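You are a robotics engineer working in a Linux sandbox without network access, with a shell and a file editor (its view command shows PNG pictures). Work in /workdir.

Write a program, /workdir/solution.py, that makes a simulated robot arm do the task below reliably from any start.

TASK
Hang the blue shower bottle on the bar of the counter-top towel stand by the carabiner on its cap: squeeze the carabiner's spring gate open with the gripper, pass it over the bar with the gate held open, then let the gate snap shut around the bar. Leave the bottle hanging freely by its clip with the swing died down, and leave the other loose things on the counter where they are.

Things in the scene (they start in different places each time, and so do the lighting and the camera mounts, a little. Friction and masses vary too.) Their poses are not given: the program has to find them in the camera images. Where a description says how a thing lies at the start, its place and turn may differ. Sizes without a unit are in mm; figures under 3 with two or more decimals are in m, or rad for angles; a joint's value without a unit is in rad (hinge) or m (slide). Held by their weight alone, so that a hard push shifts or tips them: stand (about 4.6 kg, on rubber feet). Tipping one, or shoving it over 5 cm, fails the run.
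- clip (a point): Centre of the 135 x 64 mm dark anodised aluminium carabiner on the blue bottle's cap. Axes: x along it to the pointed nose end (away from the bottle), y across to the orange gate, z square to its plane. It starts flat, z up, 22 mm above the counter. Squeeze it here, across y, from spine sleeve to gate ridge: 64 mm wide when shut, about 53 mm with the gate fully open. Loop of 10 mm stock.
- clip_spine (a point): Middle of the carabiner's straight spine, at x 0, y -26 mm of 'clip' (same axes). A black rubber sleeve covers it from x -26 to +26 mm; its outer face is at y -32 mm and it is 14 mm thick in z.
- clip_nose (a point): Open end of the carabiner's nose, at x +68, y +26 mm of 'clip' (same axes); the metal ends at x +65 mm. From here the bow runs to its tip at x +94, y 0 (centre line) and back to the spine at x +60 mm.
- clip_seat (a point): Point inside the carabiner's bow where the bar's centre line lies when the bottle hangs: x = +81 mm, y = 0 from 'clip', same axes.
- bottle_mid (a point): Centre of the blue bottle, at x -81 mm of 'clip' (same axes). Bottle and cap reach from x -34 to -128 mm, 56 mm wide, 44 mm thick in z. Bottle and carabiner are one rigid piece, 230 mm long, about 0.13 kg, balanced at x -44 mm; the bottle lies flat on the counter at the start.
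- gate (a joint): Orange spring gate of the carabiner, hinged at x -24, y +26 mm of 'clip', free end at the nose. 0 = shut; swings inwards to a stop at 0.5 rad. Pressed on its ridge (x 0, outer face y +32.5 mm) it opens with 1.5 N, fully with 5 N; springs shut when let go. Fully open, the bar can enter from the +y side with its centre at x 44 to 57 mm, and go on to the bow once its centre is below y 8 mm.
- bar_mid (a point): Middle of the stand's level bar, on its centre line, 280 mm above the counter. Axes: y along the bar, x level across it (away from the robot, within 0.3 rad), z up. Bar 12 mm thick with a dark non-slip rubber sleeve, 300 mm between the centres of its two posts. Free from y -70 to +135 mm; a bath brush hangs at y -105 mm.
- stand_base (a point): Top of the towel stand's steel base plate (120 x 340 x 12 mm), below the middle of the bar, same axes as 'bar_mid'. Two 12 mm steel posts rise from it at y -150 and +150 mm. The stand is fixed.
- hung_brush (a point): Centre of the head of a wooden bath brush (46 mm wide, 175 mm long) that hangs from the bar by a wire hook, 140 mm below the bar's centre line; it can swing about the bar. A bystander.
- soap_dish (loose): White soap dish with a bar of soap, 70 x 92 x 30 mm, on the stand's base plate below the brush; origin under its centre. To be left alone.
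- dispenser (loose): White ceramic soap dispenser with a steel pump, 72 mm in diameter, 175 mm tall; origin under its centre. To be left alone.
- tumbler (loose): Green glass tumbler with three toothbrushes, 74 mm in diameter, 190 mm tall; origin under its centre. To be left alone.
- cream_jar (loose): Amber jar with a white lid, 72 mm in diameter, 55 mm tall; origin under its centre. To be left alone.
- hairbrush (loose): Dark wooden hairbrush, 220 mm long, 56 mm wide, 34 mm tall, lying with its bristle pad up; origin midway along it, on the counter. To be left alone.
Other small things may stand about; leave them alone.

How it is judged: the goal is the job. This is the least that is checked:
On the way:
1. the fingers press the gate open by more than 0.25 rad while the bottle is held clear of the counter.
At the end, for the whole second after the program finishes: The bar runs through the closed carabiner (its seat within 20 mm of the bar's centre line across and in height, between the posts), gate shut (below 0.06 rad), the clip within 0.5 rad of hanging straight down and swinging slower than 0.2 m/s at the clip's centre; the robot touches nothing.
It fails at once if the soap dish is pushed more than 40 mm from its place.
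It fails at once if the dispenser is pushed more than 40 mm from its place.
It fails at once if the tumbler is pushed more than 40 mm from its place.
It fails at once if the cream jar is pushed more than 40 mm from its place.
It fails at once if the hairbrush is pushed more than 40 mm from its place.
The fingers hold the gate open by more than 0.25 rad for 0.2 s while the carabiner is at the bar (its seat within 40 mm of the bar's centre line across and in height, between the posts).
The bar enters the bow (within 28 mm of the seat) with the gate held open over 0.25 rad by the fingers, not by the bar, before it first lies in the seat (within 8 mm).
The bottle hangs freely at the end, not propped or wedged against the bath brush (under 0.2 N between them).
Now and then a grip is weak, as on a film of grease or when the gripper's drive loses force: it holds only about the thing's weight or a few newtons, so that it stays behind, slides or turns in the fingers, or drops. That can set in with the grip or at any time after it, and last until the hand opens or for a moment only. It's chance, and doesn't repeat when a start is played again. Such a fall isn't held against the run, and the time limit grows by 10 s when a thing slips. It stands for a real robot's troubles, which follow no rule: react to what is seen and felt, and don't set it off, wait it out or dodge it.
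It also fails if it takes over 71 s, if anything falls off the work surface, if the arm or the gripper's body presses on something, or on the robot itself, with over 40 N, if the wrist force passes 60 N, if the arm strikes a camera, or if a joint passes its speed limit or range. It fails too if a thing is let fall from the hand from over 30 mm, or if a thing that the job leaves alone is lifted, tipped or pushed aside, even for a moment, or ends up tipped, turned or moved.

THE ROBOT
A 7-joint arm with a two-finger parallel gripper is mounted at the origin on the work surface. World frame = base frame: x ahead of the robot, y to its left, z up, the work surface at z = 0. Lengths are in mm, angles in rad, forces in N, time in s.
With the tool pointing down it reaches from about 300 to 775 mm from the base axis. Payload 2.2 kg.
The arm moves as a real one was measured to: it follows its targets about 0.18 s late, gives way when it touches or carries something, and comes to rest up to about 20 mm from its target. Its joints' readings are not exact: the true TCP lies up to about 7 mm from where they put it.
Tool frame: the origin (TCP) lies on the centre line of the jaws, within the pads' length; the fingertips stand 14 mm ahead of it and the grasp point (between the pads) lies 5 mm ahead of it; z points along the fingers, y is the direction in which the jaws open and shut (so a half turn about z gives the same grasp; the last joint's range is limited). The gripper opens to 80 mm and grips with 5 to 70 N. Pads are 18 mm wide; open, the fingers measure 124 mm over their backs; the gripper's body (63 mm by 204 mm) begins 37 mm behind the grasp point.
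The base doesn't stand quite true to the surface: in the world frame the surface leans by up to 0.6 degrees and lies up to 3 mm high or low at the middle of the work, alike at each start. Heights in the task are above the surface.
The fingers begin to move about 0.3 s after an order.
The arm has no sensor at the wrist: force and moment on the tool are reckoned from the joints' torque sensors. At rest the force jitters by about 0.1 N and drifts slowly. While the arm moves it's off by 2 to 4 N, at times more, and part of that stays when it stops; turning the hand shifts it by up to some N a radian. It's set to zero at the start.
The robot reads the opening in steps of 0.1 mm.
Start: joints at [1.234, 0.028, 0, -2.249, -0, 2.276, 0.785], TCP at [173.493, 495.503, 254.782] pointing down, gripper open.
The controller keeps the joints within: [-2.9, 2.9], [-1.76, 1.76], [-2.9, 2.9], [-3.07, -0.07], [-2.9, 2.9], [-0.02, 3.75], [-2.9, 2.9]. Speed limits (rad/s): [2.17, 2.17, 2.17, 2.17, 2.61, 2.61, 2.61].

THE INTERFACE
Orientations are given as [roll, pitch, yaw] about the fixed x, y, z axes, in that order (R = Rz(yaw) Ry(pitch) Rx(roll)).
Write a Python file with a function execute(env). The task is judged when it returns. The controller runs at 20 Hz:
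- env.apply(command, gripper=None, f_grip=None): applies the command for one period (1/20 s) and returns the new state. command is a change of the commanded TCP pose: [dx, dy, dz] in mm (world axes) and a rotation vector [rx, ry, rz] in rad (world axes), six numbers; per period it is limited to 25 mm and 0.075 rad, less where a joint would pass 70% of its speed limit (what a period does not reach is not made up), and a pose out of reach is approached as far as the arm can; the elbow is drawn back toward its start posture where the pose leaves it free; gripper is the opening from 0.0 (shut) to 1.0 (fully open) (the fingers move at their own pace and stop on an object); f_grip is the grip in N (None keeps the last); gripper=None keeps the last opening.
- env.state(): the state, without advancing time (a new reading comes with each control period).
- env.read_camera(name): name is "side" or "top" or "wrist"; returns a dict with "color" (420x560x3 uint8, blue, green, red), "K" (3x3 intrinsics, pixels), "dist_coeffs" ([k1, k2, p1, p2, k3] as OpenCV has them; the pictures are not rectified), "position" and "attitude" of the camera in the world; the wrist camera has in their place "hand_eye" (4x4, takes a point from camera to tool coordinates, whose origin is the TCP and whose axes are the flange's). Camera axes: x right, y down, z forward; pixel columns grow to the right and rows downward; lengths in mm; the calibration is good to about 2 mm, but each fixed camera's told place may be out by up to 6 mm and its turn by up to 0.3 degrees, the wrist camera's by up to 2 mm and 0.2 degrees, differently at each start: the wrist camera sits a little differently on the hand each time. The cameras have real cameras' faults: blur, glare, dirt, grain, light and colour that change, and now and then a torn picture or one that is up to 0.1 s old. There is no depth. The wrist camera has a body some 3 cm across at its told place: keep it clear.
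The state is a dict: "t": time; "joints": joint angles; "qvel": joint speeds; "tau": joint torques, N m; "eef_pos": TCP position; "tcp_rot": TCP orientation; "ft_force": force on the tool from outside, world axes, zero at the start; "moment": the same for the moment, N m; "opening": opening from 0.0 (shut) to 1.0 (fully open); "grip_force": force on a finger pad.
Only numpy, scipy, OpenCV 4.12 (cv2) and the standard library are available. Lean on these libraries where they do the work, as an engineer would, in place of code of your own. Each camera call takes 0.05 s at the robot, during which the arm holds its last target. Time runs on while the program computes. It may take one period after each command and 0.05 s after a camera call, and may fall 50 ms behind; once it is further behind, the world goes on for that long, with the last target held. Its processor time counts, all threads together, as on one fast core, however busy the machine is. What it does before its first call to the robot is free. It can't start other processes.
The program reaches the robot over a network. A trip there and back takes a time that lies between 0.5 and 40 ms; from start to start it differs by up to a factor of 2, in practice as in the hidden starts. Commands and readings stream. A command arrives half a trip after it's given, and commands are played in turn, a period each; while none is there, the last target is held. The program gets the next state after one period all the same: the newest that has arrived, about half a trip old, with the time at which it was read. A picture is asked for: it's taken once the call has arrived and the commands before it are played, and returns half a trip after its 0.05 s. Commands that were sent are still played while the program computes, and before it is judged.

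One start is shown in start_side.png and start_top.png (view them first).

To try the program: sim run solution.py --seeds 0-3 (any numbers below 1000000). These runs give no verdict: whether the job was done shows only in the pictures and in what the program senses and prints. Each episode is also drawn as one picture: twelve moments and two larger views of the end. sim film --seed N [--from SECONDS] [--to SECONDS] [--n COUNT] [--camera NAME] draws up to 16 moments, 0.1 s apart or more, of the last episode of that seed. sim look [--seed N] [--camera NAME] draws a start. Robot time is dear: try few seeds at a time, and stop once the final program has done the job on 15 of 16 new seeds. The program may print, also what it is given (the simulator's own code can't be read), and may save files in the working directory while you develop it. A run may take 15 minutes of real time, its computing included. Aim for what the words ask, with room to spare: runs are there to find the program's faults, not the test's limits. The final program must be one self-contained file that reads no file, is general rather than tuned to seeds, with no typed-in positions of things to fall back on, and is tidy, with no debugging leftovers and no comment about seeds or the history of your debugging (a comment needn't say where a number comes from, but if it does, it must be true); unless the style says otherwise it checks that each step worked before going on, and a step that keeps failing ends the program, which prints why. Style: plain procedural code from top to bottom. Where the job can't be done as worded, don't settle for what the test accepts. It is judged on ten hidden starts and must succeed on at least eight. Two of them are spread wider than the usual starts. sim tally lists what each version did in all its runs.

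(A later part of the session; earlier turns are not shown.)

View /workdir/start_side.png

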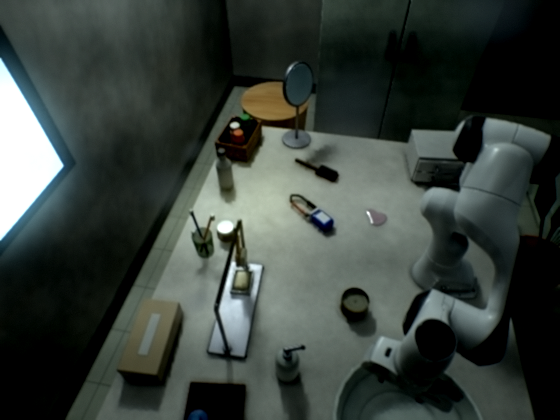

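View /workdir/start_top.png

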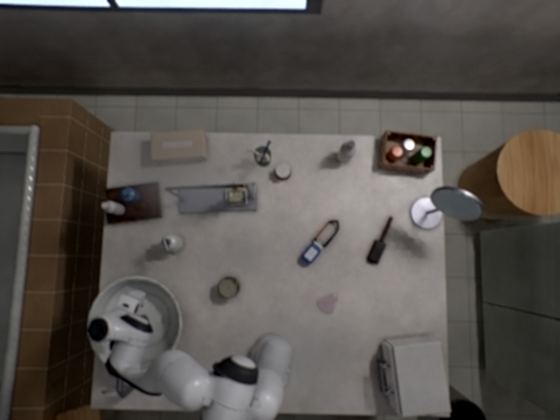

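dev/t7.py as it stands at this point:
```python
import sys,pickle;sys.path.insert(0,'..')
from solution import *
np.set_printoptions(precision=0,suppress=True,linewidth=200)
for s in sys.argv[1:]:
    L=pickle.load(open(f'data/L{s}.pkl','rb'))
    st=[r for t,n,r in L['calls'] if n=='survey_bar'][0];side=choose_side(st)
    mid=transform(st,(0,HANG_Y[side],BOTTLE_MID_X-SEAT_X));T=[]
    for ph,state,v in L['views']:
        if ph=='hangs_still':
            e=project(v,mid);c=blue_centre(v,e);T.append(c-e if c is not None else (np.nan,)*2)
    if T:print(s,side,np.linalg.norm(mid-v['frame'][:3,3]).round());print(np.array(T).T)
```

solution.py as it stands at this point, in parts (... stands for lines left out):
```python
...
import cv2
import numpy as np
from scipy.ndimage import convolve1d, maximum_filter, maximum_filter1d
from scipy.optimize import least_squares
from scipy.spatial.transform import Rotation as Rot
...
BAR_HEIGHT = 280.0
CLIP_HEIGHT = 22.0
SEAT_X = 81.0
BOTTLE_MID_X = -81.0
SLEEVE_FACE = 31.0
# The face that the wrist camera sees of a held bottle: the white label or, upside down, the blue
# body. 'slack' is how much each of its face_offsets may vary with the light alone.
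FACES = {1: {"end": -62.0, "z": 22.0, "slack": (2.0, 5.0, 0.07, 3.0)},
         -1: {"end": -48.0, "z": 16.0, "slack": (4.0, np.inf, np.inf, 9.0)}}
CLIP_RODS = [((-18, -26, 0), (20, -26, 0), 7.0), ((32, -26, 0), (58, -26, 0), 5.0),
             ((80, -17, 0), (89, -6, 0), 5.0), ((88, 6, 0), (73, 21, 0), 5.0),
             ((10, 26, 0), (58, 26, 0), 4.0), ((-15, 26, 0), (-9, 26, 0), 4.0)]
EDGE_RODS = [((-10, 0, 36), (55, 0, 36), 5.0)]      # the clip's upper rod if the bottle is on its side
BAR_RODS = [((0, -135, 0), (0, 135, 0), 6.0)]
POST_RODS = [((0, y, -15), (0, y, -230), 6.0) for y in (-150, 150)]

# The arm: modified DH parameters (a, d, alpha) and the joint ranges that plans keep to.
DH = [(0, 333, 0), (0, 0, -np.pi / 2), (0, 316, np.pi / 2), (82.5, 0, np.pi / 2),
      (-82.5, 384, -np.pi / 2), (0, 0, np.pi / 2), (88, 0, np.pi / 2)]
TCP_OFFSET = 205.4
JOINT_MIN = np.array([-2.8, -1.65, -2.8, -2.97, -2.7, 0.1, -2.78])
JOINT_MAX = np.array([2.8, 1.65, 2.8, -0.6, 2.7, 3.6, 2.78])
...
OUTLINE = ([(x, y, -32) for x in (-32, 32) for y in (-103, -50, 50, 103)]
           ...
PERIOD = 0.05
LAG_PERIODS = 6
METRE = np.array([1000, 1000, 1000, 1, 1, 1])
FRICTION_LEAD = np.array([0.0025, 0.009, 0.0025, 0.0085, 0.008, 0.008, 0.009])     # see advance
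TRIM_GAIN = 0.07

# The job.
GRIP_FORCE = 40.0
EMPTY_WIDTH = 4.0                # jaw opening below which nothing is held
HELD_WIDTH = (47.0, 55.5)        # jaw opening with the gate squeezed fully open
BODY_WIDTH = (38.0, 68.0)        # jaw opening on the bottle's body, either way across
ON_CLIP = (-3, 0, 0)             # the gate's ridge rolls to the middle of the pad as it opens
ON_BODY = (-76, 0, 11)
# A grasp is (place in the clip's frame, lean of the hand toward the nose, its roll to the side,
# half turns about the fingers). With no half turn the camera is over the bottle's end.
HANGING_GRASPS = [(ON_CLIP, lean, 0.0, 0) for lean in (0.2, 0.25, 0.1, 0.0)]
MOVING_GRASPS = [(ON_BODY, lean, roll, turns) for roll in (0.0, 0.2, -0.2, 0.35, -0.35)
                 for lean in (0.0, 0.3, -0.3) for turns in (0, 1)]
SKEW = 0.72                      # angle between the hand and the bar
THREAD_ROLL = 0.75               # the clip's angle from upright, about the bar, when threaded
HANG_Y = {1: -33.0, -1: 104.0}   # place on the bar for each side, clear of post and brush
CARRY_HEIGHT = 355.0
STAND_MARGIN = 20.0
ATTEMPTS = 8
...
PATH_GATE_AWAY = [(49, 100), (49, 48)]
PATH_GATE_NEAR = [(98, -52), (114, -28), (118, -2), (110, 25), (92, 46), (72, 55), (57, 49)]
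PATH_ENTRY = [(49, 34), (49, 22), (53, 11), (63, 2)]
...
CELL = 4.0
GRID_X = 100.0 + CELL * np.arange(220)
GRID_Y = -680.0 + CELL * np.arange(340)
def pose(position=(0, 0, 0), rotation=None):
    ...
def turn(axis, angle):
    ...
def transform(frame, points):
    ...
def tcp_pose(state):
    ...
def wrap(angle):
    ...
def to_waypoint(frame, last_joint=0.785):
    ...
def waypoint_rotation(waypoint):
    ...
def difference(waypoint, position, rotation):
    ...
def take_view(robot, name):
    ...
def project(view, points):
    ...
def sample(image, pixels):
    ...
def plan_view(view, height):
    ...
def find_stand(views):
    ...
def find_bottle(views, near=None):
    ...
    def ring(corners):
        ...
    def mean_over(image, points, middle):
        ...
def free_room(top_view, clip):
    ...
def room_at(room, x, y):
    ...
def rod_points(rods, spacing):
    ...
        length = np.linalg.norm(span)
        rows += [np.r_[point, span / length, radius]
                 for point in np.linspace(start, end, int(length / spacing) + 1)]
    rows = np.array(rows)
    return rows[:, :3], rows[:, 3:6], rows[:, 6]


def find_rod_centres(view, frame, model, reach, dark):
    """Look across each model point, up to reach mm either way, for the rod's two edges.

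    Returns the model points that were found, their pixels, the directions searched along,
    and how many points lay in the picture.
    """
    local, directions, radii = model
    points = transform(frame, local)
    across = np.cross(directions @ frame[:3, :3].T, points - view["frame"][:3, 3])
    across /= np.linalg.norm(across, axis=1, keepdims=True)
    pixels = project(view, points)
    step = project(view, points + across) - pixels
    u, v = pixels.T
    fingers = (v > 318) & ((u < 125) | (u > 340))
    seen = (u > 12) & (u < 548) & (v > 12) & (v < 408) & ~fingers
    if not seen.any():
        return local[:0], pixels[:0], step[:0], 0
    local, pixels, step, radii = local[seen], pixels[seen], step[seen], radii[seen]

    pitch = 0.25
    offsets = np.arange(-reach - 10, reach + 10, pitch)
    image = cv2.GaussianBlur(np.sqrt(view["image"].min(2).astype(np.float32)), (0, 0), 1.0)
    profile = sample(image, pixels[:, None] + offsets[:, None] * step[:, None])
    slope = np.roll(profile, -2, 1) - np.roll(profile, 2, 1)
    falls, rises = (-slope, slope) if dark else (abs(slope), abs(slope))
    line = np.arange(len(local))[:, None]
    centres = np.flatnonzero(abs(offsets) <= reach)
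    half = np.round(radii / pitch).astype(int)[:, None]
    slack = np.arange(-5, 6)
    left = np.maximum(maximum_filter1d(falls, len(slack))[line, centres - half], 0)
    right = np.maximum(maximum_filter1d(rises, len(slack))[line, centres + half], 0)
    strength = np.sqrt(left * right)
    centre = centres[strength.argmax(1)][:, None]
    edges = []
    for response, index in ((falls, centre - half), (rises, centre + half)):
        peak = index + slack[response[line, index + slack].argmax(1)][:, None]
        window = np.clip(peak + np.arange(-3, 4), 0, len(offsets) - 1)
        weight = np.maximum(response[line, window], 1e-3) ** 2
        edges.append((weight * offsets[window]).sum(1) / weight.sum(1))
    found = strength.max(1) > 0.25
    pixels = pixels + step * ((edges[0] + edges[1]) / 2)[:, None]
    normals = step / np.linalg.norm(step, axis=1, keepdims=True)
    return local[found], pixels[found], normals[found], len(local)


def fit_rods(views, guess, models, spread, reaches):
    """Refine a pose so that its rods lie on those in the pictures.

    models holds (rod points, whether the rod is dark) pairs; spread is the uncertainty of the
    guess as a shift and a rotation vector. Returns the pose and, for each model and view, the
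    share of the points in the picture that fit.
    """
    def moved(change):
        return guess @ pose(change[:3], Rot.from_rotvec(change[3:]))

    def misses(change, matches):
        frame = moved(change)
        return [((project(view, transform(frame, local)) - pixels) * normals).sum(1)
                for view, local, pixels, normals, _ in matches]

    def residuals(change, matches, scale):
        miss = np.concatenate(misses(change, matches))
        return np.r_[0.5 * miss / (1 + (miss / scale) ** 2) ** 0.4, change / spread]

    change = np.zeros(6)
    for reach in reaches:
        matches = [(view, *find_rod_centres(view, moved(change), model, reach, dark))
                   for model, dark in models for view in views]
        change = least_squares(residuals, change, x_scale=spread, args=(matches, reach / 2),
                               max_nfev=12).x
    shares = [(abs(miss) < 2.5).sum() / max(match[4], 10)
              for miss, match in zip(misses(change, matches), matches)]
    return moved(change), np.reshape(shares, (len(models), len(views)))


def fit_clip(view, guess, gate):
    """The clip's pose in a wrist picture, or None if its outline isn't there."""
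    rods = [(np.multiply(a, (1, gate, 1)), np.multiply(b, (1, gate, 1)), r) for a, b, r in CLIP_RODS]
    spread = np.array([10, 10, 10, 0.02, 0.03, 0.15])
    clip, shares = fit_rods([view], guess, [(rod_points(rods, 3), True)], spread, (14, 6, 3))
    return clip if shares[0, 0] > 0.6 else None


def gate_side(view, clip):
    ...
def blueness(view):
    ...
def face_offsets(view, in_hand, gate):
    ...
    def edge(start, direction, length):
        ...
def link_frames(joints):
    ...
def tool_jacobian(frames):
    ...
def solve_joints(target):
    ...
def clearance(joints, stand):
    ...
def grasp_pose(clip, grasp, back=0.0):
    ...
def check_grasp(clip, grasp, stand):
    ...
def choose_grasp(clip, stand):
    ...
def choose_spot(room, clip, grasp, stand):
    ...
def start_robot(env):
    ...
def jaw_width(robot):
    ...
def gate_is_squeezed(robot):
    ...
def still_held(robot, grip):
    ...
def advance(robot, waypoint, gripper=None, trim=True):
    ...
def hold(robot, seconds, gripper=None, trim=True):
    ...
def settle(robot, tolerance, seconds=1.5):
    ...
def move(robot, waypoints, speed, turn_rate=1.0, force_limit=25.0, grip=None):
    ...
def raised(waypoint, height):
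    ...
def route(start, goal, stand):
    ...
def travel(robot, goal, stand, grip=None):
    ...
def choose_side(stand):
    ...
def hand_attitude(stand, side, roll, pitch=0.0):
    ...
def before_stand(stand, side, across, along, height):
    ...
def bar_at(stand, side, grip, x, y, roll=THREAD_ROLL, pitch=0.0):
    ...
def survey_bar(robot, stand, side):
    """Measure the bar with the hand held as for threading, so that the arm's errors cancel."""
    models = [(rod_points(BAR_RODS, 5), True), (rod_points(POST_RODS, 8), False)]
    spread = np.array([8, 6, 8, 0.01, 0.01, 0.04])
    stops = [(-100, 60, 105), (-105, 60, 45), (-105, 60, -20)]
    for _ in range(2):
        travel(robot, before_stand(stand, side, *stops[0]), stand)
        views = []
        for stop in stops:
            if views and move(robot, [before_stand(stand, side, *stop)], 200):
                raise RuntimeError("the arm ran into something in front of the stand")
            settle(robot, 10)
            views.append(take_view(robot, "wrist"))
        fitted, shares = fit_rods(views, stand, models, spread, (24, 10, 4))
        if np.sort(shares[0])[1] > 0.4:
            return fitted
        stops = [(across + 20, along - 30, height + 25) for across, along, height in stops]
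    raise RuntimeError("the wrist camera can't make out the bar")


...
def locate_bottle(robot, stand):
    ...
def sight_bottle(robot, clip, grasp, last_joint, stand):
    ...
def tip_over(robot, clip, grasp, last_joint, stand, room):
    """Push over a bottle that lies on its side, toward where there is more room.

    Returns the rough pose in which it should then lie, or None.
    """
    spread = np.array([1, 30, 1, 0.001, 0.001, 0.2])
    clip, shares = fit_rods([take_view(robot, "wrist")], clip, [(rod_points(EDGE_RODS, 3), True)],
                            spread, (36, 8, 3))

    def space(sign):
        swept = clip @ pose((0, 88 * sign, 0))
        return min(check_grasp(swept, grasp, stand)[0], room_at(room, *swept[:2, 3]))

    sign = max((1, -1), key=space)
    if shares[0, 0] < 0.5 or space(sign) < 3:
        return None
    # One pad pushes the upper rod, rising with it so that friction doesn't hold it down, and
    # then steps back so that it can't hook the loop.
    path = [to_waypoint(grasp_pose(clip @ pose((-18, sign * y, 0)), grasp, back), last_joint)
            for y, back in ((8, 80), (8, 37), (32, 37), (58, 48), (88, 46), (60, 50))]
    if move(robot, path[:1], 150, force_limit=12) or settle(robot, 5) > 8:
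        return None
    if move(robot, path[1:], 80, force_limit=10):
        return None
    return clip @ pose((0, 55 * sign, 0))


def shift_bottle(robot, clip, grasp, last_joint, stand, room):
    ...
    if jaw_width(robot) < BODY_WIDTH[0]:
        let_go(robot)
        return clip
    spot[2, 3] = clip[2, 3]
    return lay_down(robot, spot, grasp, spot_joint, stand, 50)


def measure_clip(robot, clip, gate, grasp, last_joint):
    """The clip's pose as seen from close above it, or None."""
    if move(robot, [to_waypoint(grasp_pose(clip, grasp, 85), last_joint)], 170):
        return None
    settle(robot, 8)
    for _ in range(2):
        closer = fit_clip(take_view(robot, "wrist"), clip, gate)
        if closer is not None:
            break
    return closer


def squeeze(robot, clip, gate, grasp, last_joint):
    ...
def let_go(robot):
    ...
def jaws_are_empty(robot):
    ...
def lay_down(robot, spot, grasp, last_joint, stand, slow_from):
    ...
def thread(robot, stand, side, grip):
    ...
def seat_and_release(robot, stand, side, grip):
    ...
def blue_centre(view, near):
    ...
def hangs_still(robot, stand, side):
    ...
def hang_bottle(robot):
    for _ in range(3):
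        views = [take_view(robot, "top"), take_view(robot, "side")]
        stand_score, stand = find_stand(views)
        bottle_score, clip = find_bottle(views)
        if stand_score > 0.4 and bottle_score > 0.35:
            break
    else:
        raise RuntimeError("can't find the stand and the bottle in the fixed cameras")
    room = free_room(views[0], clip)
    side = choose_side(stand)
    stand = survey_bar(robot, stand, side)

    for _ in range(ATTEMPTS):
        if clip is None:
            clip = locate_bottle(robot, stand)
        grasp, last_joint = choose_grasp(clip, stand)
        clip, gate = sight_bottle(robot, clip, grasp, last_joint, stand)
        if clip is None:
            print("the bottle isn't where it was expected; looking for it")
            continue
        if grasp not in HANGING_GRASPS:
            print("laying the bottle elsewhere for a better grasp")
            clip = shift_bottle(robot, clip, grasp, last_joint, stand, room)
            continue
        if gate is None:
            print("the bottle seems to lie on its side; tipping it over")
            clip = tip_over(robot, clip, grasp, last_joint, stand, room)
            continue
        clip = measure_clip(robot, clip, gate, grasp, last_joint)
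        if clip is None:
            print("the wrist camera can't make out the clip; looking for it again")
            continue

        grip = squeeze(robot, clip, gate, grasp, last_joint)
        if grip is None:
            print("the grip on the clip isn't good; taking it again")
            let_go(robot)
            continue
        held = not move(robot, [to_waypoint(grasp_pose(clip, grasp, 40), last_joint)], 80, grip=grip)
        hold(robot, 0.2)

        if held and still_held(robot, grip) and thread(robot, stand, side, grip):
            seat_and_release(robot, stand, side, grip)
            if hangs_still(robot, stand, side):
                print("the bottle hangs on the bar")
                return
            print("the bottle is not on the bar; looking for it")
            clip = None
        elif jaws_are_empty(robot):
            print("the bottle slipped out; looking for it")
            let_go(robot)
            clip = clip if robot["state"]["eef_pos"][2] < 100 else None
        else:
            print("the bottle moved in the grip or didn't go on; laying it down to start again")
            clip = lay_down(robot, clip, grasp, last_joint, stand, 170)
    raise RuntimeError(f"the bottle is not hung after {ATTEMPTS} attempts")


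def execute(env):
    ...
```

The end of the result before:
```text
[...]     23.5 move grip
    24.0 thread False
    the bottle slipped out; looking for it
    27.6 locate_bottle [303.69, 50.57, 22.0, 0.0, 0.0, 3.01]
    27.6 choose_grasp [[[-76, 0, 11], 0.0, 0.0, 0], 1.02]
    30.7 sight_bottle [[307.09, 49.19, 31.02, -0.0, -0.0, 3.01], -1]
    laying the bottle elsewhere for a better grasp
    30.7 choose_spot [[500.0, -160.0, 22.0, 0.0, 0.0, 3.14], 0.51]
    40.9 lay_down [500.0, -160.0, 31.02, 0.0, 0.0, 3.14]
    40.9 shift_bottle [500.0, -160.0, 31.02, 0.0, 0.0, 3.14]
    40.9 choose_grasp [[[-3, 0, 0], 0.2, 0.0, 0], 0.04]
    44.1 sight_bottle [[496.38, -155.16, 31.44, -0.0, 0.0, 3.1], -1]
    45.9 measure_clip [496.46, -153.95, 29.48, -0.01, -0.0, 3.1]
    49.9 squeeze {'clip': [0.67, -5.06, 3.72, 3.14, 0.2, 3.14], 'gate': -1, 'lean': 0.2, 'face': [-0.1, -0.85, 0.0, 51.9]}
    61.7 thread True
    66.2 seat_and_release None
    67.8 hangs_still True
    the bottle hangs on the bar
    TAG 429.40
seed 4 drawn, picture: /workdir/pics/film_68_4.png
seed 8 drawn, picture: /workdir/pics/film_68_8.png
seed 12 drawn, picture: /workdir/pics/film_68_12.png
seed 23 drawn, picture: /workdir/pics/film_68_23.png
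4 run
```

```bash
cd /workdir; sed -n '/seed 12:/,/35.9/p' dev/o.txt; cd dev; python3 - <<'E'
import sys,pickle;sys.path.insert(0,'..')
from solution import *
np.set_printoptions(precision=1,suppress=True,linewidth=200)
L=pickle.load(open('data/L12.pkl','rb'))
for ph,w,d,s in L['steps'][::2]:
    if 15.5<s['t']<19.5: print(round(s['t'],2),ph,s['eef_pos']-w[:3],s['eef_pos'][2].round(1),s['ft_force'].round(1),round(s['opening']*80,1))
V=[(ph,st['t'],v) for ph,st,v in L['views'] if ph in('squeeze','measure_clip') and st['t']<37]
print([(p,round(t,1)) for p,t,v in V])
ims=[v['image'] for p,t,v in V][:6]
while len(ims)<6:ims.append(ims[0]*0)
cv2.imwrite('../m.png',np.vstack([np.hstack(ims[:3]),np.hstack(ims[3:6])]))
E
```

View /workdir/m.png

```text
seed 12: stopped at 71.00 s: out of time (71.0 s, 0.81 s of it while the program computed)
  peaks (forces smoothed over 0.04 s; joint_speed as a share of its limit): {'wrist_N': 6.68, 'joint_speed': 0.69}
  printed:
    0.3 find_stand [0.88, [563.04, 291.34, 280.0, 0.0, 0.0, -0.12]]
    0.5 find_bottle [0.68, [557.43, -256.31, 22.0, 0.0, 0.0, -1.7]]
    7.4 fit_rods [[563.77, 283.25, 292.46, 0.01, -0.01, -0.12], [[0.94, 1.0, 1.0], [0.74, 0.85, 0.7]]]
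    7.4 survey_bar [563.77, 283.25, 292.46, 0.01, -0.01, -0.12]
    7.4 choose_grasp [[[-3, 0, 0], 0.2, 0.0, 0], -1.37]
    12.3 find_bottle [0.94, [557.43, -276.31, 22.0, 0.0, 0.0, -1.7]]
    12.4 fit_rods [[554.67, -286.95, 20.54, 0.0, -0.0, -1.67], 0.95]
    12.4 sight_bottle [[554.67, -286.95, 20.54, 0.0, -0.0, -1.67], 1]
    14.3 fit_rods [[556.26, -284.84, 23.49, 0.0, -0.0, -1.67], 0.78]
    14.3 measure_clip [556.26, -284.84, 23.49, 0.0, -0.0, -1.67]
    16.6 settle 2.98
    18.3 settle 1.61
    19.3 squeeze None
    the grip on the clip isn't good; taking it again
    20.1 choose_grasp [[[-3, 0, 0], 0.2, 0.0, 0], -1.42]
    22.2 find_bottle [0.79, [552.26, -276.84, 22.0, 0.0, 0.0, -1.67]]
    22.2 fit_rods [[550.58, -285.42, 20.8, 0.0, -0.0, -1.72], 0.93]
    22.2 sight_bottle [[550.58, -285.42, 20.8, 0.0, -0.0, -1.72], 1]
    23.8 fit_rods [[552.04, -283.32, 23.4, 0.0, -0.0, -1.72], 0.78]
    23.8 measure_clip [552.04, -283.32, 23.4, 0.0, -0.0, -1.72]
    25.0 settle 1.5
    26.5 settle 1.28
    27.6 squeeze None
    the grip on the clip isn't good; taking it again
    28.3 choose_grasp [[[-3, 0, 0], 0.2, 0.0, 0], -1.39]
    30.5 find_bottle [0.87, [552.04, -275.32, 22.0, 0.0, 0.0, -1.72]]
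    30.6 fit_rods [[548.37, -283.91, 20.57, 0.0, -0.0, -1.74], 0.95]
    30.6 sight_bottle [[548.37, -283.91, 20.57, 0.0, -0.0, -1.74], 1]
    32.2 fit_rods [[550.69, -279.21, 25.76, 0.0, -0.01, -1.73], 0.96]
    32.2 measure_clip [550.69, -279.21, 25.76, 0.0, -0.01, -1.73]
    33.5 settle 1.1
    35.0 settle 1.71
    35.9 squeeze {'clip': [5.43, 4.77, 7.39, -3.13, 0.2, -3.09], 'gate': 1, 'lean': 0.2, 'face': [0.0, 0.45, 0.0, 37.7]}
15.58 squeeze [ 1.7 -4.3  1.3] 59.1 [-2.9  1.5  0.6] 80.0
15.68 squeeze [ 1.9 -3.9  1.3] 59.1 [-2.9  2.3  1. ] 80.0
15.78 squeeze [ 2.4 -2.8  1.3] 59.1 [-3.9  0.9 -0.6] 80.0
15.88 squeeze [ 2.9 -1.8  1.4] 59.2 [-4.   0.4 -2. ] 80.0
15.98 squeeze [ 3.1 -1.3  1.4] 59.2 [-4.6  0.7 -1.1] 80.0
16.08 squeeze [ 3.  -1.5  1.4] 59.2 [-4.6  0.5 -0.5] 80.0
16.18 squeeze [ 2.6 -2.2  1.4] 59.2 [-3.6  0.6  0.1] 80.0
16.28 squeeze [ 2.2 -2.9  1.5] 59.3 [-1.4 -0.2  0.5] 80.0
16.38 squeeze [ 2.1 -3.1  1.5] 59.3 [-1.6 -0.4  0.9] 80.0
16.48 squeeze [ 2.1 -2.6  1.4] 59.2 [-2.2  0.9  0.2] 80.0
16.58 squeeze [ 2.2 -1.7  1.1] 58.9 [-1.3 -0.2 -0.8] 80.0
16.68 squeeze [ 2.2 -0.9  1. ] 58.6 [-1.9  0.1  1.2] 80.0
16.78 squeeze [ 1.8 -0.9  3. ] 58.4 [-0.5  0.7  2. ] 80.0
16.88 squeeze [ 0.7 -1.1  6.2] 57.4 [-2.4 -0.1  0.6] 80.0
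16.98 squeeze [-0.5 -0.4  8.1] 54.9 [-2.7 -0.5 -0.5] 80.0
17.08 squeeze [-0.6  0.2  8.7] 51.0 [-2.5  0.2 -1.2] 80.0
17.18 squeeze [-0.3  0.5  8.6] 46.6 [-2.  -0.9 -1.6] 80.0
17.28 squeeze [-0.1  0.5  8.6] 42.1 [-3.  -2.2 -1.6] 80.0
17.38 squeeze [-0.1  0.4  8.2] 38.0 [-2.4  1.3  1.3] 80.0
17.48 squeeze [-0.2  0.6  5.6] 34.1 [-2.3 -0.3 -1. ] 80.0
17.58 squeeze [-0.7  0.7  2.2] 30.6 [-1.3 -1.3  0.9] 80.0
17.68 squeeze [-1.8  0.   0.2] 28.6 [-2.3 -1.1  0.4] 80.0
17.78 squeeze [-2.4 -1.1  0.1] 28.4 [-2.9  0.3 -0.8] 80.0
17.88 squeeze [-2.6 -1.6  0.1] 28.5 [-3.6  0.  -0.5] 80.0
17.98 squeeze [-2.4 -1.1  0.2] 28.6 [-3.1  0.4  0.2] 80.0
18.08 squeeze [-1.8 -0.1  0.3] 28.7 [-3.5  1.5 -0.1] 80.0
18.18 squeeze [-1.3  0.9  0.4] 28.7 [-3.1  0.3 -0.4] 80.0
18.28 squeeze [-1.   1.1  0.4] 28.8 [-3.7  1.6 -0.5] 80.0
18.38 squeeze [-1.1  0.8  0.4] 28.8 [-2.6  0.3  0.3] 80.0
18.48 squeeze [-1.5  0.1  0.5] 28.9 [-3.1  0.7 -0.2] 80.0
18.58 squeeze [-1.7 -0.4  0.5] 28.9 [-3.5 -0.5 -0.2] 80.0
18.68 squeeze [-1.8 -0.6  0.5] 28.9 [-2.4 -0.6 -0.2] 76.0
18.78 squeeze [-1.8 -0.5  0.6] 29.0 [-2.2 -0.4 -0. ] 66.8
18.88 squeeze [-1.8 -0.6  0.6] 29.0 [-2.7 -0.2  0.5] 57.1
18.98 squeeze [-1.7 -0.6  0.6] 29.0 [-1.8 -0.5  0.7] 51.4
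19.08 squeeze [-1.7 -0.6  0.7] 29.0 [-2.  -0.3  0.2] 51.4
19.18 squeeze [-1.7 -0.6  0.7] 29.1 [-1.9  0.1  0.1] 51.4
19.43  [-1.7 -0.6  0.7] 29.1 [-1.8  0.5  0.4] 51.4
[('measure_clip', 14.3), ('squeeze', 19.3), ('squeeze', 19.3), ('measure_clip', 23.8), ('squeeze', 27.5), ('squeeze', 27.6), ('measure_clip', 32.2), ('squeeze', 35.9)]
```

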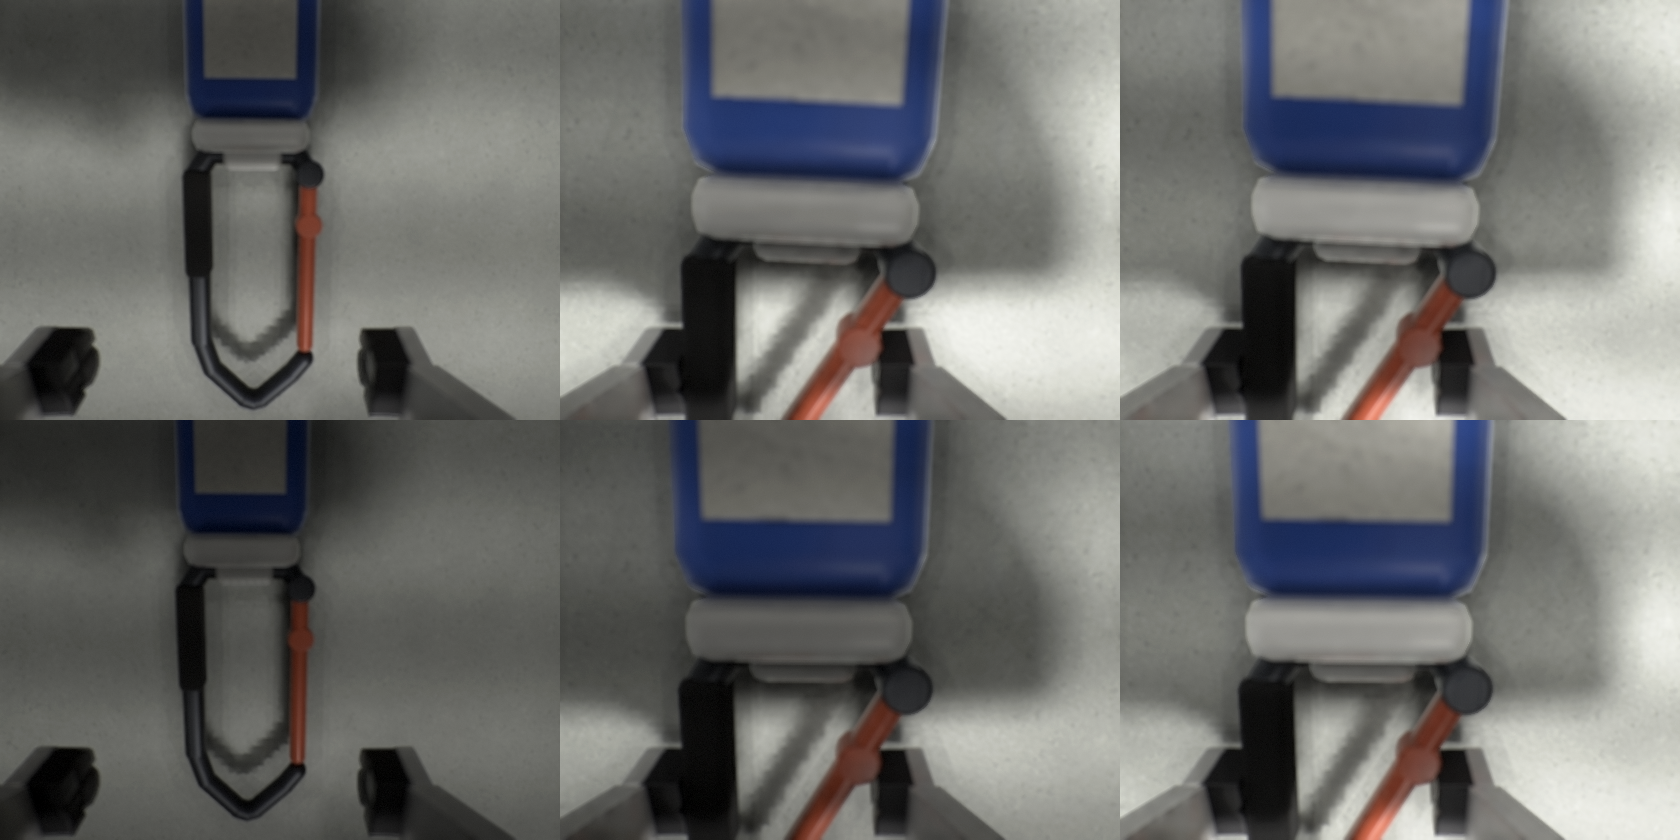

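```bash
cd /workdir/dev; cat > t10.py <<'E'
import sys,pickle,glob;sys.path.insert(0,'..')
from solution import *
np.set_printoptions(precision=1,suppress=True,linewidth=200)
ims=[]
for f in sorted(glob.glob('data/L*.pkl')):
    L=pickle.load(open(f,'rb'));V=L['views']
    for i,(ph,st,v) in enumerate(V):
        if ph=='squeeze' and V[i-1][0]=='measure_clip':
            m=[r for t,n,r in L['calls'] if n=='measure_clip' and t<=st['t']][-1]
            gate=1
            if isinstance(m,tuple): m,gate=m
            else: gate=[r for t,n,r in L['calls'] if n=='sight_bottle' and t<=st['t']][-1][1]
            new=fit_clip(V[i-1][2],m@pose((2,-1,-2)),gate)
            out=[]
            for c in(m,new):
                ih=np.linalg.inv(v['tool'])@c;lean=np.arctan2(-ih[2,0],-ih[0,0])
                held=pose((ih[0,3],0,ih[2,3]))@turn('y',np.pi-lean)@pose((0,gate*(SLEEVE_FACE-40*st['opening']),0))
                out+= [ih[:3,3],face_offsets(v,held,gate)]
            print(f[5:-4],gate,round(st['opening']*80,1),*out,'new-old',new[:3,3]-m[:3,3])
E
python3 t10.py
```

```text
Traceback (most recent call last):
  File "/workdir/dev/t10.py", line 16, in <module>
    ih=np.linalg.inv(v['tool'])@c;lean=np.arctan2(-ih[2,0],-ih[0,0])
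                     ~^^^^^^^^
KeyError: 'tool'
```

```bash
cd /workdir/dev; sed -i "s/            gate=1$/            gate=1;v['tool']=tcp_pose(st)/" t10.py; python3 t10.py
```

```text
L1 1 52.2 [-2.2  1.   5.4] [-2.  -0.5 -0.  36.3] [-2.3  1.   5.1] [-2.3  0.1 -0.  35.9] new-old [-0.2  0.1  0.3]
L11 1 54.0 [ 3.4 -0.1  5. ] None [ 5.1 -0.2  5.5] None new-old [ 1.4  1.1 -0.5]
L11 1 52.0 [-1.7 -0.6  5.8] [ 0.1  1.4  0.  36.4] [-3.2 -0.7  5.9] [-1.4  1.4  0.  36.4] new-old [ 0.2  1.4 -0.3]
L12 1 51.4 [-2.4  1.7  5.2] [-11.3  -0.2  -0.   38.7] [-2.4  1.6  5.3] [-11.3  -0.2  -0.   38.9] new-old [-0.   0.  -0.1]
L12 1 50.7 [-2.5 -0.2  5.3] [-11.2  -0.6  -0.   38.6] [-2.5 -0.3  5.4] [-11.2  -0.6  -0.   38.7] new-old [-0.   0.  -0.1]
L12 1 51.6 [-2.2  0.6  5.9] [-7.8 -0.4 -0.  37.7] [-2.2  0.5  6.3] [-7.6 -0.5 -0.  38.2] new-old [-0.1  0.1 -0.4]
L12 1 51.9 [-2.6  0.7  3.5] [-3.8  0.4  0.  36.5] [-3.   0.7  3.3] [-4.4  0.6  0.  36.1] new-old [-0.4 -0.1  0.2]
L16 1 52.0 [-3.1  1.1  4.6] [-2.2  1.1  0.  37.9] [-3.4  1.1  4.5] [-2.7  1.2  0.  37.6] new-old [-0.4  0.1  0. ]
L17 1 53.7 [-3.1  0.7  5.1] [-1.   0.1  0.  36.5] [-3.4  0.7  4.8] [-1.6  0.2  0.  36.1] new-old [-0.   0.3  0.2]
L19 1 52.3 [-2.1  0.3  5.8] [-1.9 -0.4 -0.  36.5] [-2.4  0.3  5.7] [-2.3 -0.3 -0.  36.2] new-old [-0.2  0.2  0. ]
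L2 1 51.3 [-1.8  0.4  5. ] [-5.5  0.6 -0.  36.1] [-1.9  0.4  4.9] [-5.7  0.6 -0.  36. ] new-old [ 0.1 -0.2  0. ]
L2 1 51.3 [-3.3 -2.   4.9] [-4.5  0.4 -0.  36.7] [-3.3 -2.   4.8] [-4.5  0.4 -0.  36.5] new-old [-0.  -0.   0.1]
L20 1 52.6 [-2.5 -0.5  5.4] [-2.2  1.5  0.  36.4] [-2.5 -0.5  5.3] [-2.3  1.5  0.  36.2] new-old [-0.   0.1  0.1]
L23 1 52.3 [-2.8  1.1  5. ] [-4.1  0.5 -0.  37.1] [-2.6  1.1  5.1] [-3.8  0.  -0.  37.2] new-old [-0.2  0.1  0. ]
L23 -1 51.9 [-3.2 -1.2  3.3] [-3.8 -0.6  0.  52.1] [-3.1 -1.2  3.5] [-3.6 -1.1  0.  52.3] new-old [ 0.1  0.  -0.2]
L26 1 51.6 [-1.9  0.5  5. ] [-1.9 -0.3 -0.  36.5] [-1.9  0.5  5.1] [-1.8  0.2 -0.  36.5] new-old [ 0. -0. -0.]
L3 1 51.3 [-1.8 -0.9  4.8] [-4.6  0.3 -0.  36.5] [-2.1 -0.9  4.6] [-4.9  0.4 -0.  36.3] new-old [ 0.  -0.3  0.1]
L4 1 52.9 [-3.   0.3  3.5] [-2.5  0.7  0.  36.1] [-3.3  0.3  3.4] [-3.   0.8  0.  35.9] new-old [-0.2  0.3  0. ]
L4 -1 53.7 [-2.5  0.2  2.8] [-1.7 -0.3 -0.  47.8] [-3.1  0.2  2.8] [-2.5  0.2 -0.  47.5] new-old [-0.6 -0.2 -0. ]
L6 1 51.1 [-1.7 -0.2  5.6] [-5.4  0.3 -0.  36.9] [-1.8 -0.2  5.6] [-5.4 -0.2 -0.  36.9] new-old [ 0.  -0.1 -0. ]
L7 1 51.3 [-1.3 -0.   5. ] [-6.5 -0.4 -0.  35.5] [0.  0.3 4.6] [-5.3  0.3 -0.  35.1] new-old [-0.8  0.9  0.7]
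L8 1 52.3 [-3.2  0.2  3.9] [-2.   0.5  0.  37.1] [-3.4  0.2  3.8] [-2.4  0.5  0.  37. ] new-old [-0.1  0.2  0. ]
L8 -1 51.7 [-4.3  0.2  3.8] [-7.6 26.4  0.4 49.5] [-4.6  0.2  3.8] [-8.  26.6  0.4 49.3] new-old [-0.1 -0.3 -0. ]
L9 1 51.7 [-3.4 -0.4  4.1] [-4.1  1.7  0.  37. ] [-3.7 -0.4  4. ] [-4.4  1.8  0.  36.8] new-old [-0.2 -0.2  0. ]
```

```bash
cd /workdir && python3 - <<'E'
s=open('solution.py').read()
def rep(a,b,n=1):
    global s
    assert s.count(a)==n,(a,s.count(a))
    s=s.replace(a,b)
rep('''CLIP_RODS = [((-18, -26, 0), (20, -26, 0), 7.0), ((32, -26, 0), (58, -26, 0), 5.0),
             ((80, -17, 0), (89, -6, 0), 5.0), ((88, 6, 0), (73, 21, 0), 5.0),
             ((10, 26, 0), (58, 26, 0), 4.0), ((-15, 26, 0), (-9, 26, 0), 4.0)]
''','''LOOP_RODS = [((-18, -26, 0), (20, -26, 0), 7.0), ((32, -26, 0), (58, -26, 0), 5.0),
             ((80, -17, 0), (89, -6, 0), 5.0), ((88, 6, 0), (73, 21, 0), 5.0)]
GATE_RODS = [((10, 26, 0), (58, 26, 0), 4.0), ((-15, 26, 0), (-9, 26, 0), 4.0)]
''')
rep('''def find_rod_centres(view, frame, model, reach, dark):
    """Look across each model point, up to reach mm either way, for the rod's two edges.

''','''def find_rod_centres(view, frame, model, reach, look):
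    """Look across each model point, up to reach mm either way, for the rod's two edges.

    The rod's look is "dark", "orange" or "shiny" (lighter or darker than what is behind it).
''')
rep('''    image = cv2.GaussianBlur(np.sqrt(view["image"].min(2).astype(np.float32)), (0, 0), 1.0)
''','''    colour = view["image"].astype(np.float32)
    image = (colour[..., 0] - colour[..., 2]) / 12 if look == "orange" else np.sqrt(colour.min(2))
    image = cv2.GaussianBlur(image, (0, 0), 1.0)
''')
rep("(-slope, slope) if dark else (abs(slope), abs(slope))","(abs(slope), abs(slope)) if look == \"shiny\" else (-slope, slope)")
rep("models holds (rod points, whether the rod is dark) pairs; spread is the uncertainty of the\n    guess as a shift and a rotation vector. Returns the pose and, for each model and view, the\n    share of the points in the picture that fit.",
    "models holds (rod points, look) pairs; spread is the uncertainty of the guess as a shift and\n    a rotation vector. Returns the pose and, for each model and view, the share of the points in\n    the picture that fit.")
rep("model, reach, dark))\n                   for model, dark in models","model, reach, look))\n                   for model, look in models")
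rep('''    rods = [(np.multiply(a, (1, gate, 1)), np.multiply(b, (1, gate, 1)), r) for a, b, r in CLIP_RODS]
    spread = np.array([10, 10, 10, 0.02, 0.03, 0.15])
    clip, shares = fit_rods([view], guess, [(rod_points(rods, 3), True)], spread, (14, 6, 3))
    return clip if shares[0, 0] > 0.6 else None
''','''    models = [(rod_points(LOOP_RODS, 3), "dark"), (rod_points(GATE_RODS, 3), "orange")]
    spread = np.array([10, 10, 10, 0.02, 0.03, 0.15])
    flip = turn("x", 0 if gate > 0 else np.pi)
    clip, shares = fit_rods([view], guess @ flip, models, spread, (14, 6, 3))
    return clip @ flip if shares.min() > 0.45 and shares.mean() > 0.65 else None
''')
rep("(rod_points(BAR_RODS, 5), True), (rod_points(POST_RODS, 8), False)",'(rod_points(BAR_RODS, 5), "dark"), (rod_points(POST_RODS, 8), "shiny")')
rep('''    clip, shares = fit_rods([take_view(robot, "wrist")], clip, [(rod_points(EDGE_RODS, 3), True)],
                            spread, (36, 8, 3))''','''    models = [(rod_points(EDGE_RODS, 3), "dark")]
    clip, shares = fit_rods([take_view(robot, "wrist")], clip, models, spread, (36, 8, 3))''')
rep("ON_CLIP = (-3, 0, 0) ","ON_CLIP = (-5, 0, 0) ")
rep("clip @ pose((-18, sign * y, 0))","clip @ pose((-16, sign * y, 0))")
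open('solution.py','w').write(s)
E
cd dev; python3 t10.py; cat > t11.py <<'E'
import sys,pickle,glob;sys.path.insert(0,'..')
import solution as S
from solution import *
np.set_printoptions(precision=2,suppress=True,linewidth=200)
fr=S.fit_rods;last=[0]
def w(*a):
    r=fr(*a);last[0]=r[1].ravel();return r
S.fit_rods=w
for f in sorted(glob.glob('data/L*.pkl')):
    L=pickle.load(open(f,'rb'));o=[]
    for ph,st,v in L['views']:
        if ph in('sight_bottle','measure_clip'):
            c=[r[1] for t,n,r in L['calls'] if n=='find_bottle' and t<=st['t']+.12][-1]
            g=gate_side(v,c);r=fit_clip(v,c,g);o.append(f"{last[0]}{'' if r is not None else 'X'}")
    print(f[5:-4],*o)
L=pickle.load(open('data/L8.pkl','rb'));a=[v['image'] for ph,st,v in L['views'] if ph=='squeeze'][-1:]
for s in(4,23):a+=[v['image'] for ph,st,v in pickle.load(open(f'data/L{s}.pkl','rb'))['views'] if ph=='squeeze'][-1:]
cv2.imwrite('../m.png',np.hstack(a))
E
python3 t11.py
```

View /workdir/m.png

```text
L1 1 52.2 [-2.2  1.   5.4] [-2.  -0.5 -0.  36.3] [-2.6  1.   5.2] [-2.5 -0.5 -0.  36. ] new-old [-0.3  0.2  0.1]
L11 1 54.0 [ 3.4 -0.1  5. ] None [ 5.2 -0.3  5.3] None new-old [ 1.4  1.1 -0.3]
L11 1 52.0 [-1.7 -0.6  5.8] [ 0.1  1.4  0.  36.4] [-1.5 -0.5  5. ] [ 0.1  1.5  0.  35.9] new-old [-0.1 -0.1  0.9]
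L12 1 51.4 [-2.4  1.7  5.2] [-11.3  -0.2  -0.   38.7] [3.5 2.8 0.8] [-5.9  0.5 -0.  36. ] new-old [1.6 4.8 5.5]
L12 1 50.7 [-2.5 -0.2  5.3] [-11.2  -0.6  -0.   38.6] [3.4 1.  1.1] [-5.8  0.1 -0.  36.1] new-old [1.9 4.7 5.3]
L12 1 51.6 [-2.2  0.6  5.9] [-7.8 -0.4 -0.  37.7] [0.1 1.4 3.3] [-6.  -0.1 -0.1 36.1] new-old [1.1 1.6 3. ]
L12 1 51.9 [-2.6  0.7  3.5] [-3.8  0.4  0.  36.5] [-1.4  1.   2.4] [-3.   0.7  0.  35.7] new-old [1.  0.1 1.2]
L16 1 52.0 [-3.1  1.1  4.6] [-2.2  1.1  0.  37.9] [-1.6  1.5  3.3] [-1.   1.3  0.  36.9] new-old [ 1.1 -0.6  1.6]
L17 1 53.7 [-3.1  0.7  5.1] [-1.   0.1  0.  36.5] [-2.8  0.7  4.7] [-1.   0.2  0.  36.2] new-old [-0.  -0.2  0.4]
L19 1 52.3 [-2.1  0.3  5.8] [-1.9 -0.4 -0.  36.5] [-1.2  0.5  4.8] [-1.4 -0.2 -0.  35.7] new-old [ 0.3 -0.7  1.2]
L2 1 51.3 [-1.8  0.4  5. ] [-5.5  0.6 -0.  36.1] [0.2 0.8 3.4] [-3.8  0.8 -0.  35.1] new-old [-0.7  1.6  1.9]
L2 1 51.3 [-3.3 -2.   4.9] [-4.5  0.4 -0.  36.7] [-3.5 -2.   4.8] [-4.8  0.4 -0.  36.5] new-old [-0.2 -0.2  0.1]
L20 1 52.6 [-2.5 -0.5  5.4] [-2.2  1.5  0.  36.4] [-0.8 -0.2  4.2] [-0.8  1.2  0.  35.7] new-old [ 0.1 -1.6  1.4]
L23 1 52.3 [-2.8  1.1  5. ] [-4.1  0.5 -0.  37.1] [-2.4  1.3  4.4] [-3.8  0.6 -0.  36.7] new-old [-0.2  0.3  0.7]
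L23 -1 51.9 [-3.2 -1.2  3.3] [-3.8 -0.6  0.  52.1] [-3.1 -1.2  3.3] [-3.6 -0.6  0.  52.1] new-old [0.1 0.  0. ]
L26 1 51.6 [-1.9  0.5  5. ] [-1.9 -0.3 -0.  36.5] [-0.7  0.8  4.1] [-1.   0.4 -0.  35.9] new-old [-0.2 -1.   1.2]
L3 1 51.3 [-1.8 -0.9  4.8] [-4.6  0.3 -0.  36.5] [-0.4 -0.5  3.6] [-3.5  0.9 -0.  35.8] new-old [0.2 1.2 1.4]
L4 1 52.9 [-3.   0.3  3.5] [-2.5  0.7  0.  36.1] [-1.8  0.6  2.3] [-1.6  1.   0.  35.4] new-old [ 0.4 -0.9  1.4]
L4 -1 53.7 [-2.5  0.2  2.8] [-1.7 -0.3 -0.  47.8] [-5.6  0.3  5.4] [-3.5 -0.2  0.  49.4] new-old [-2.9 -1.  -2.5]
L6 1 51.1 [-1.7 -0.2  5.6] [-5.4  0.3 -0.  36.9] [-2.9 -0.4  6.3] [-6.4 -0.3 -0.  37.2] new-old [ 0.2 -1.  -0.9]
L7 1 51.3 [-1.3 -0.   5. ] [-6.5 -0.4 -0.  35.5] [0.9 0.5 4. ] [-4.6 -0.1 -0.  34.9] new-old [-1.3  1.5  1.4]
L8 1 52.3 [-3.2  0.2  3.9] [-2.   0.5  0.  37.1] [-1.5  0.5  2.7] [-0.7  0.2  0.  36.3] new-old [ 0.7 -1.3  1.5]
L8 -1 51.7 [-4.3  0.2  3.8] [-7.6 26.4  0.4 49.5] [-4.   0.2  3.6] [-7.5 26.   0.4 49.3] new-old [0.1 0.2 0.3]
L9 1 51.7 [-3.4 -0.4  4.1] [-4.1  1.7  0.  37. ] [-4.  -0.5  4.4] [-4.6  1.1  0.  37.1] new-old [-0.5 -0.2 -0.4]
L1 [1. 1.] [0.71 0.8 ]
L11 [0.97 1.  ] [0.91 1.  ] [1. 1.] [0.94 1.  ]
L12 [1. 1.] [0.94 1.  ] [0.97 1.  ] [0.94 1.  ] [1. 1.] [0.94 1.  ] [0.2 0.8]X [0.23 0.85]X [1. 1.] [0.97 1.  ]
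L16 [1. 1.] [0.97 1.  ]
L17 [0.97 1.  ] [0.94 1.  ] [1. 1.] [0.94 1.  ]
L19 [1. 1.] [0.97 1.  ]
L2 [1. 1.] [0.97 1.  ] [1. 1.] [0.97 1.  ] [0.91 1.  ]
L20 [1. 1.] [1. 1.]
L23 [1. 1.] [0.94 1.  ] [1. 1.] [1. 1.] [0.94 1.  ]
L26 [1. 1.] [1. 1.] [0.94 1.  ]
L3 [0.97 1.  ] [0.94 1.  ]
L4 [1. 1.] [0.97 1.  ] [1. 1.] [1. 1.]
L6 [1.   0.91] [0.94 1.  ] [0.94 1.  ]
L7 [1. 1.] [0.94 1.  ]
L8 [1. 1.] [0.97 1.  ] [1. 1.] [1. 1.] [0.97 1.  ]
L9 [0.97 1.  ] [0.94 1.  ]
```

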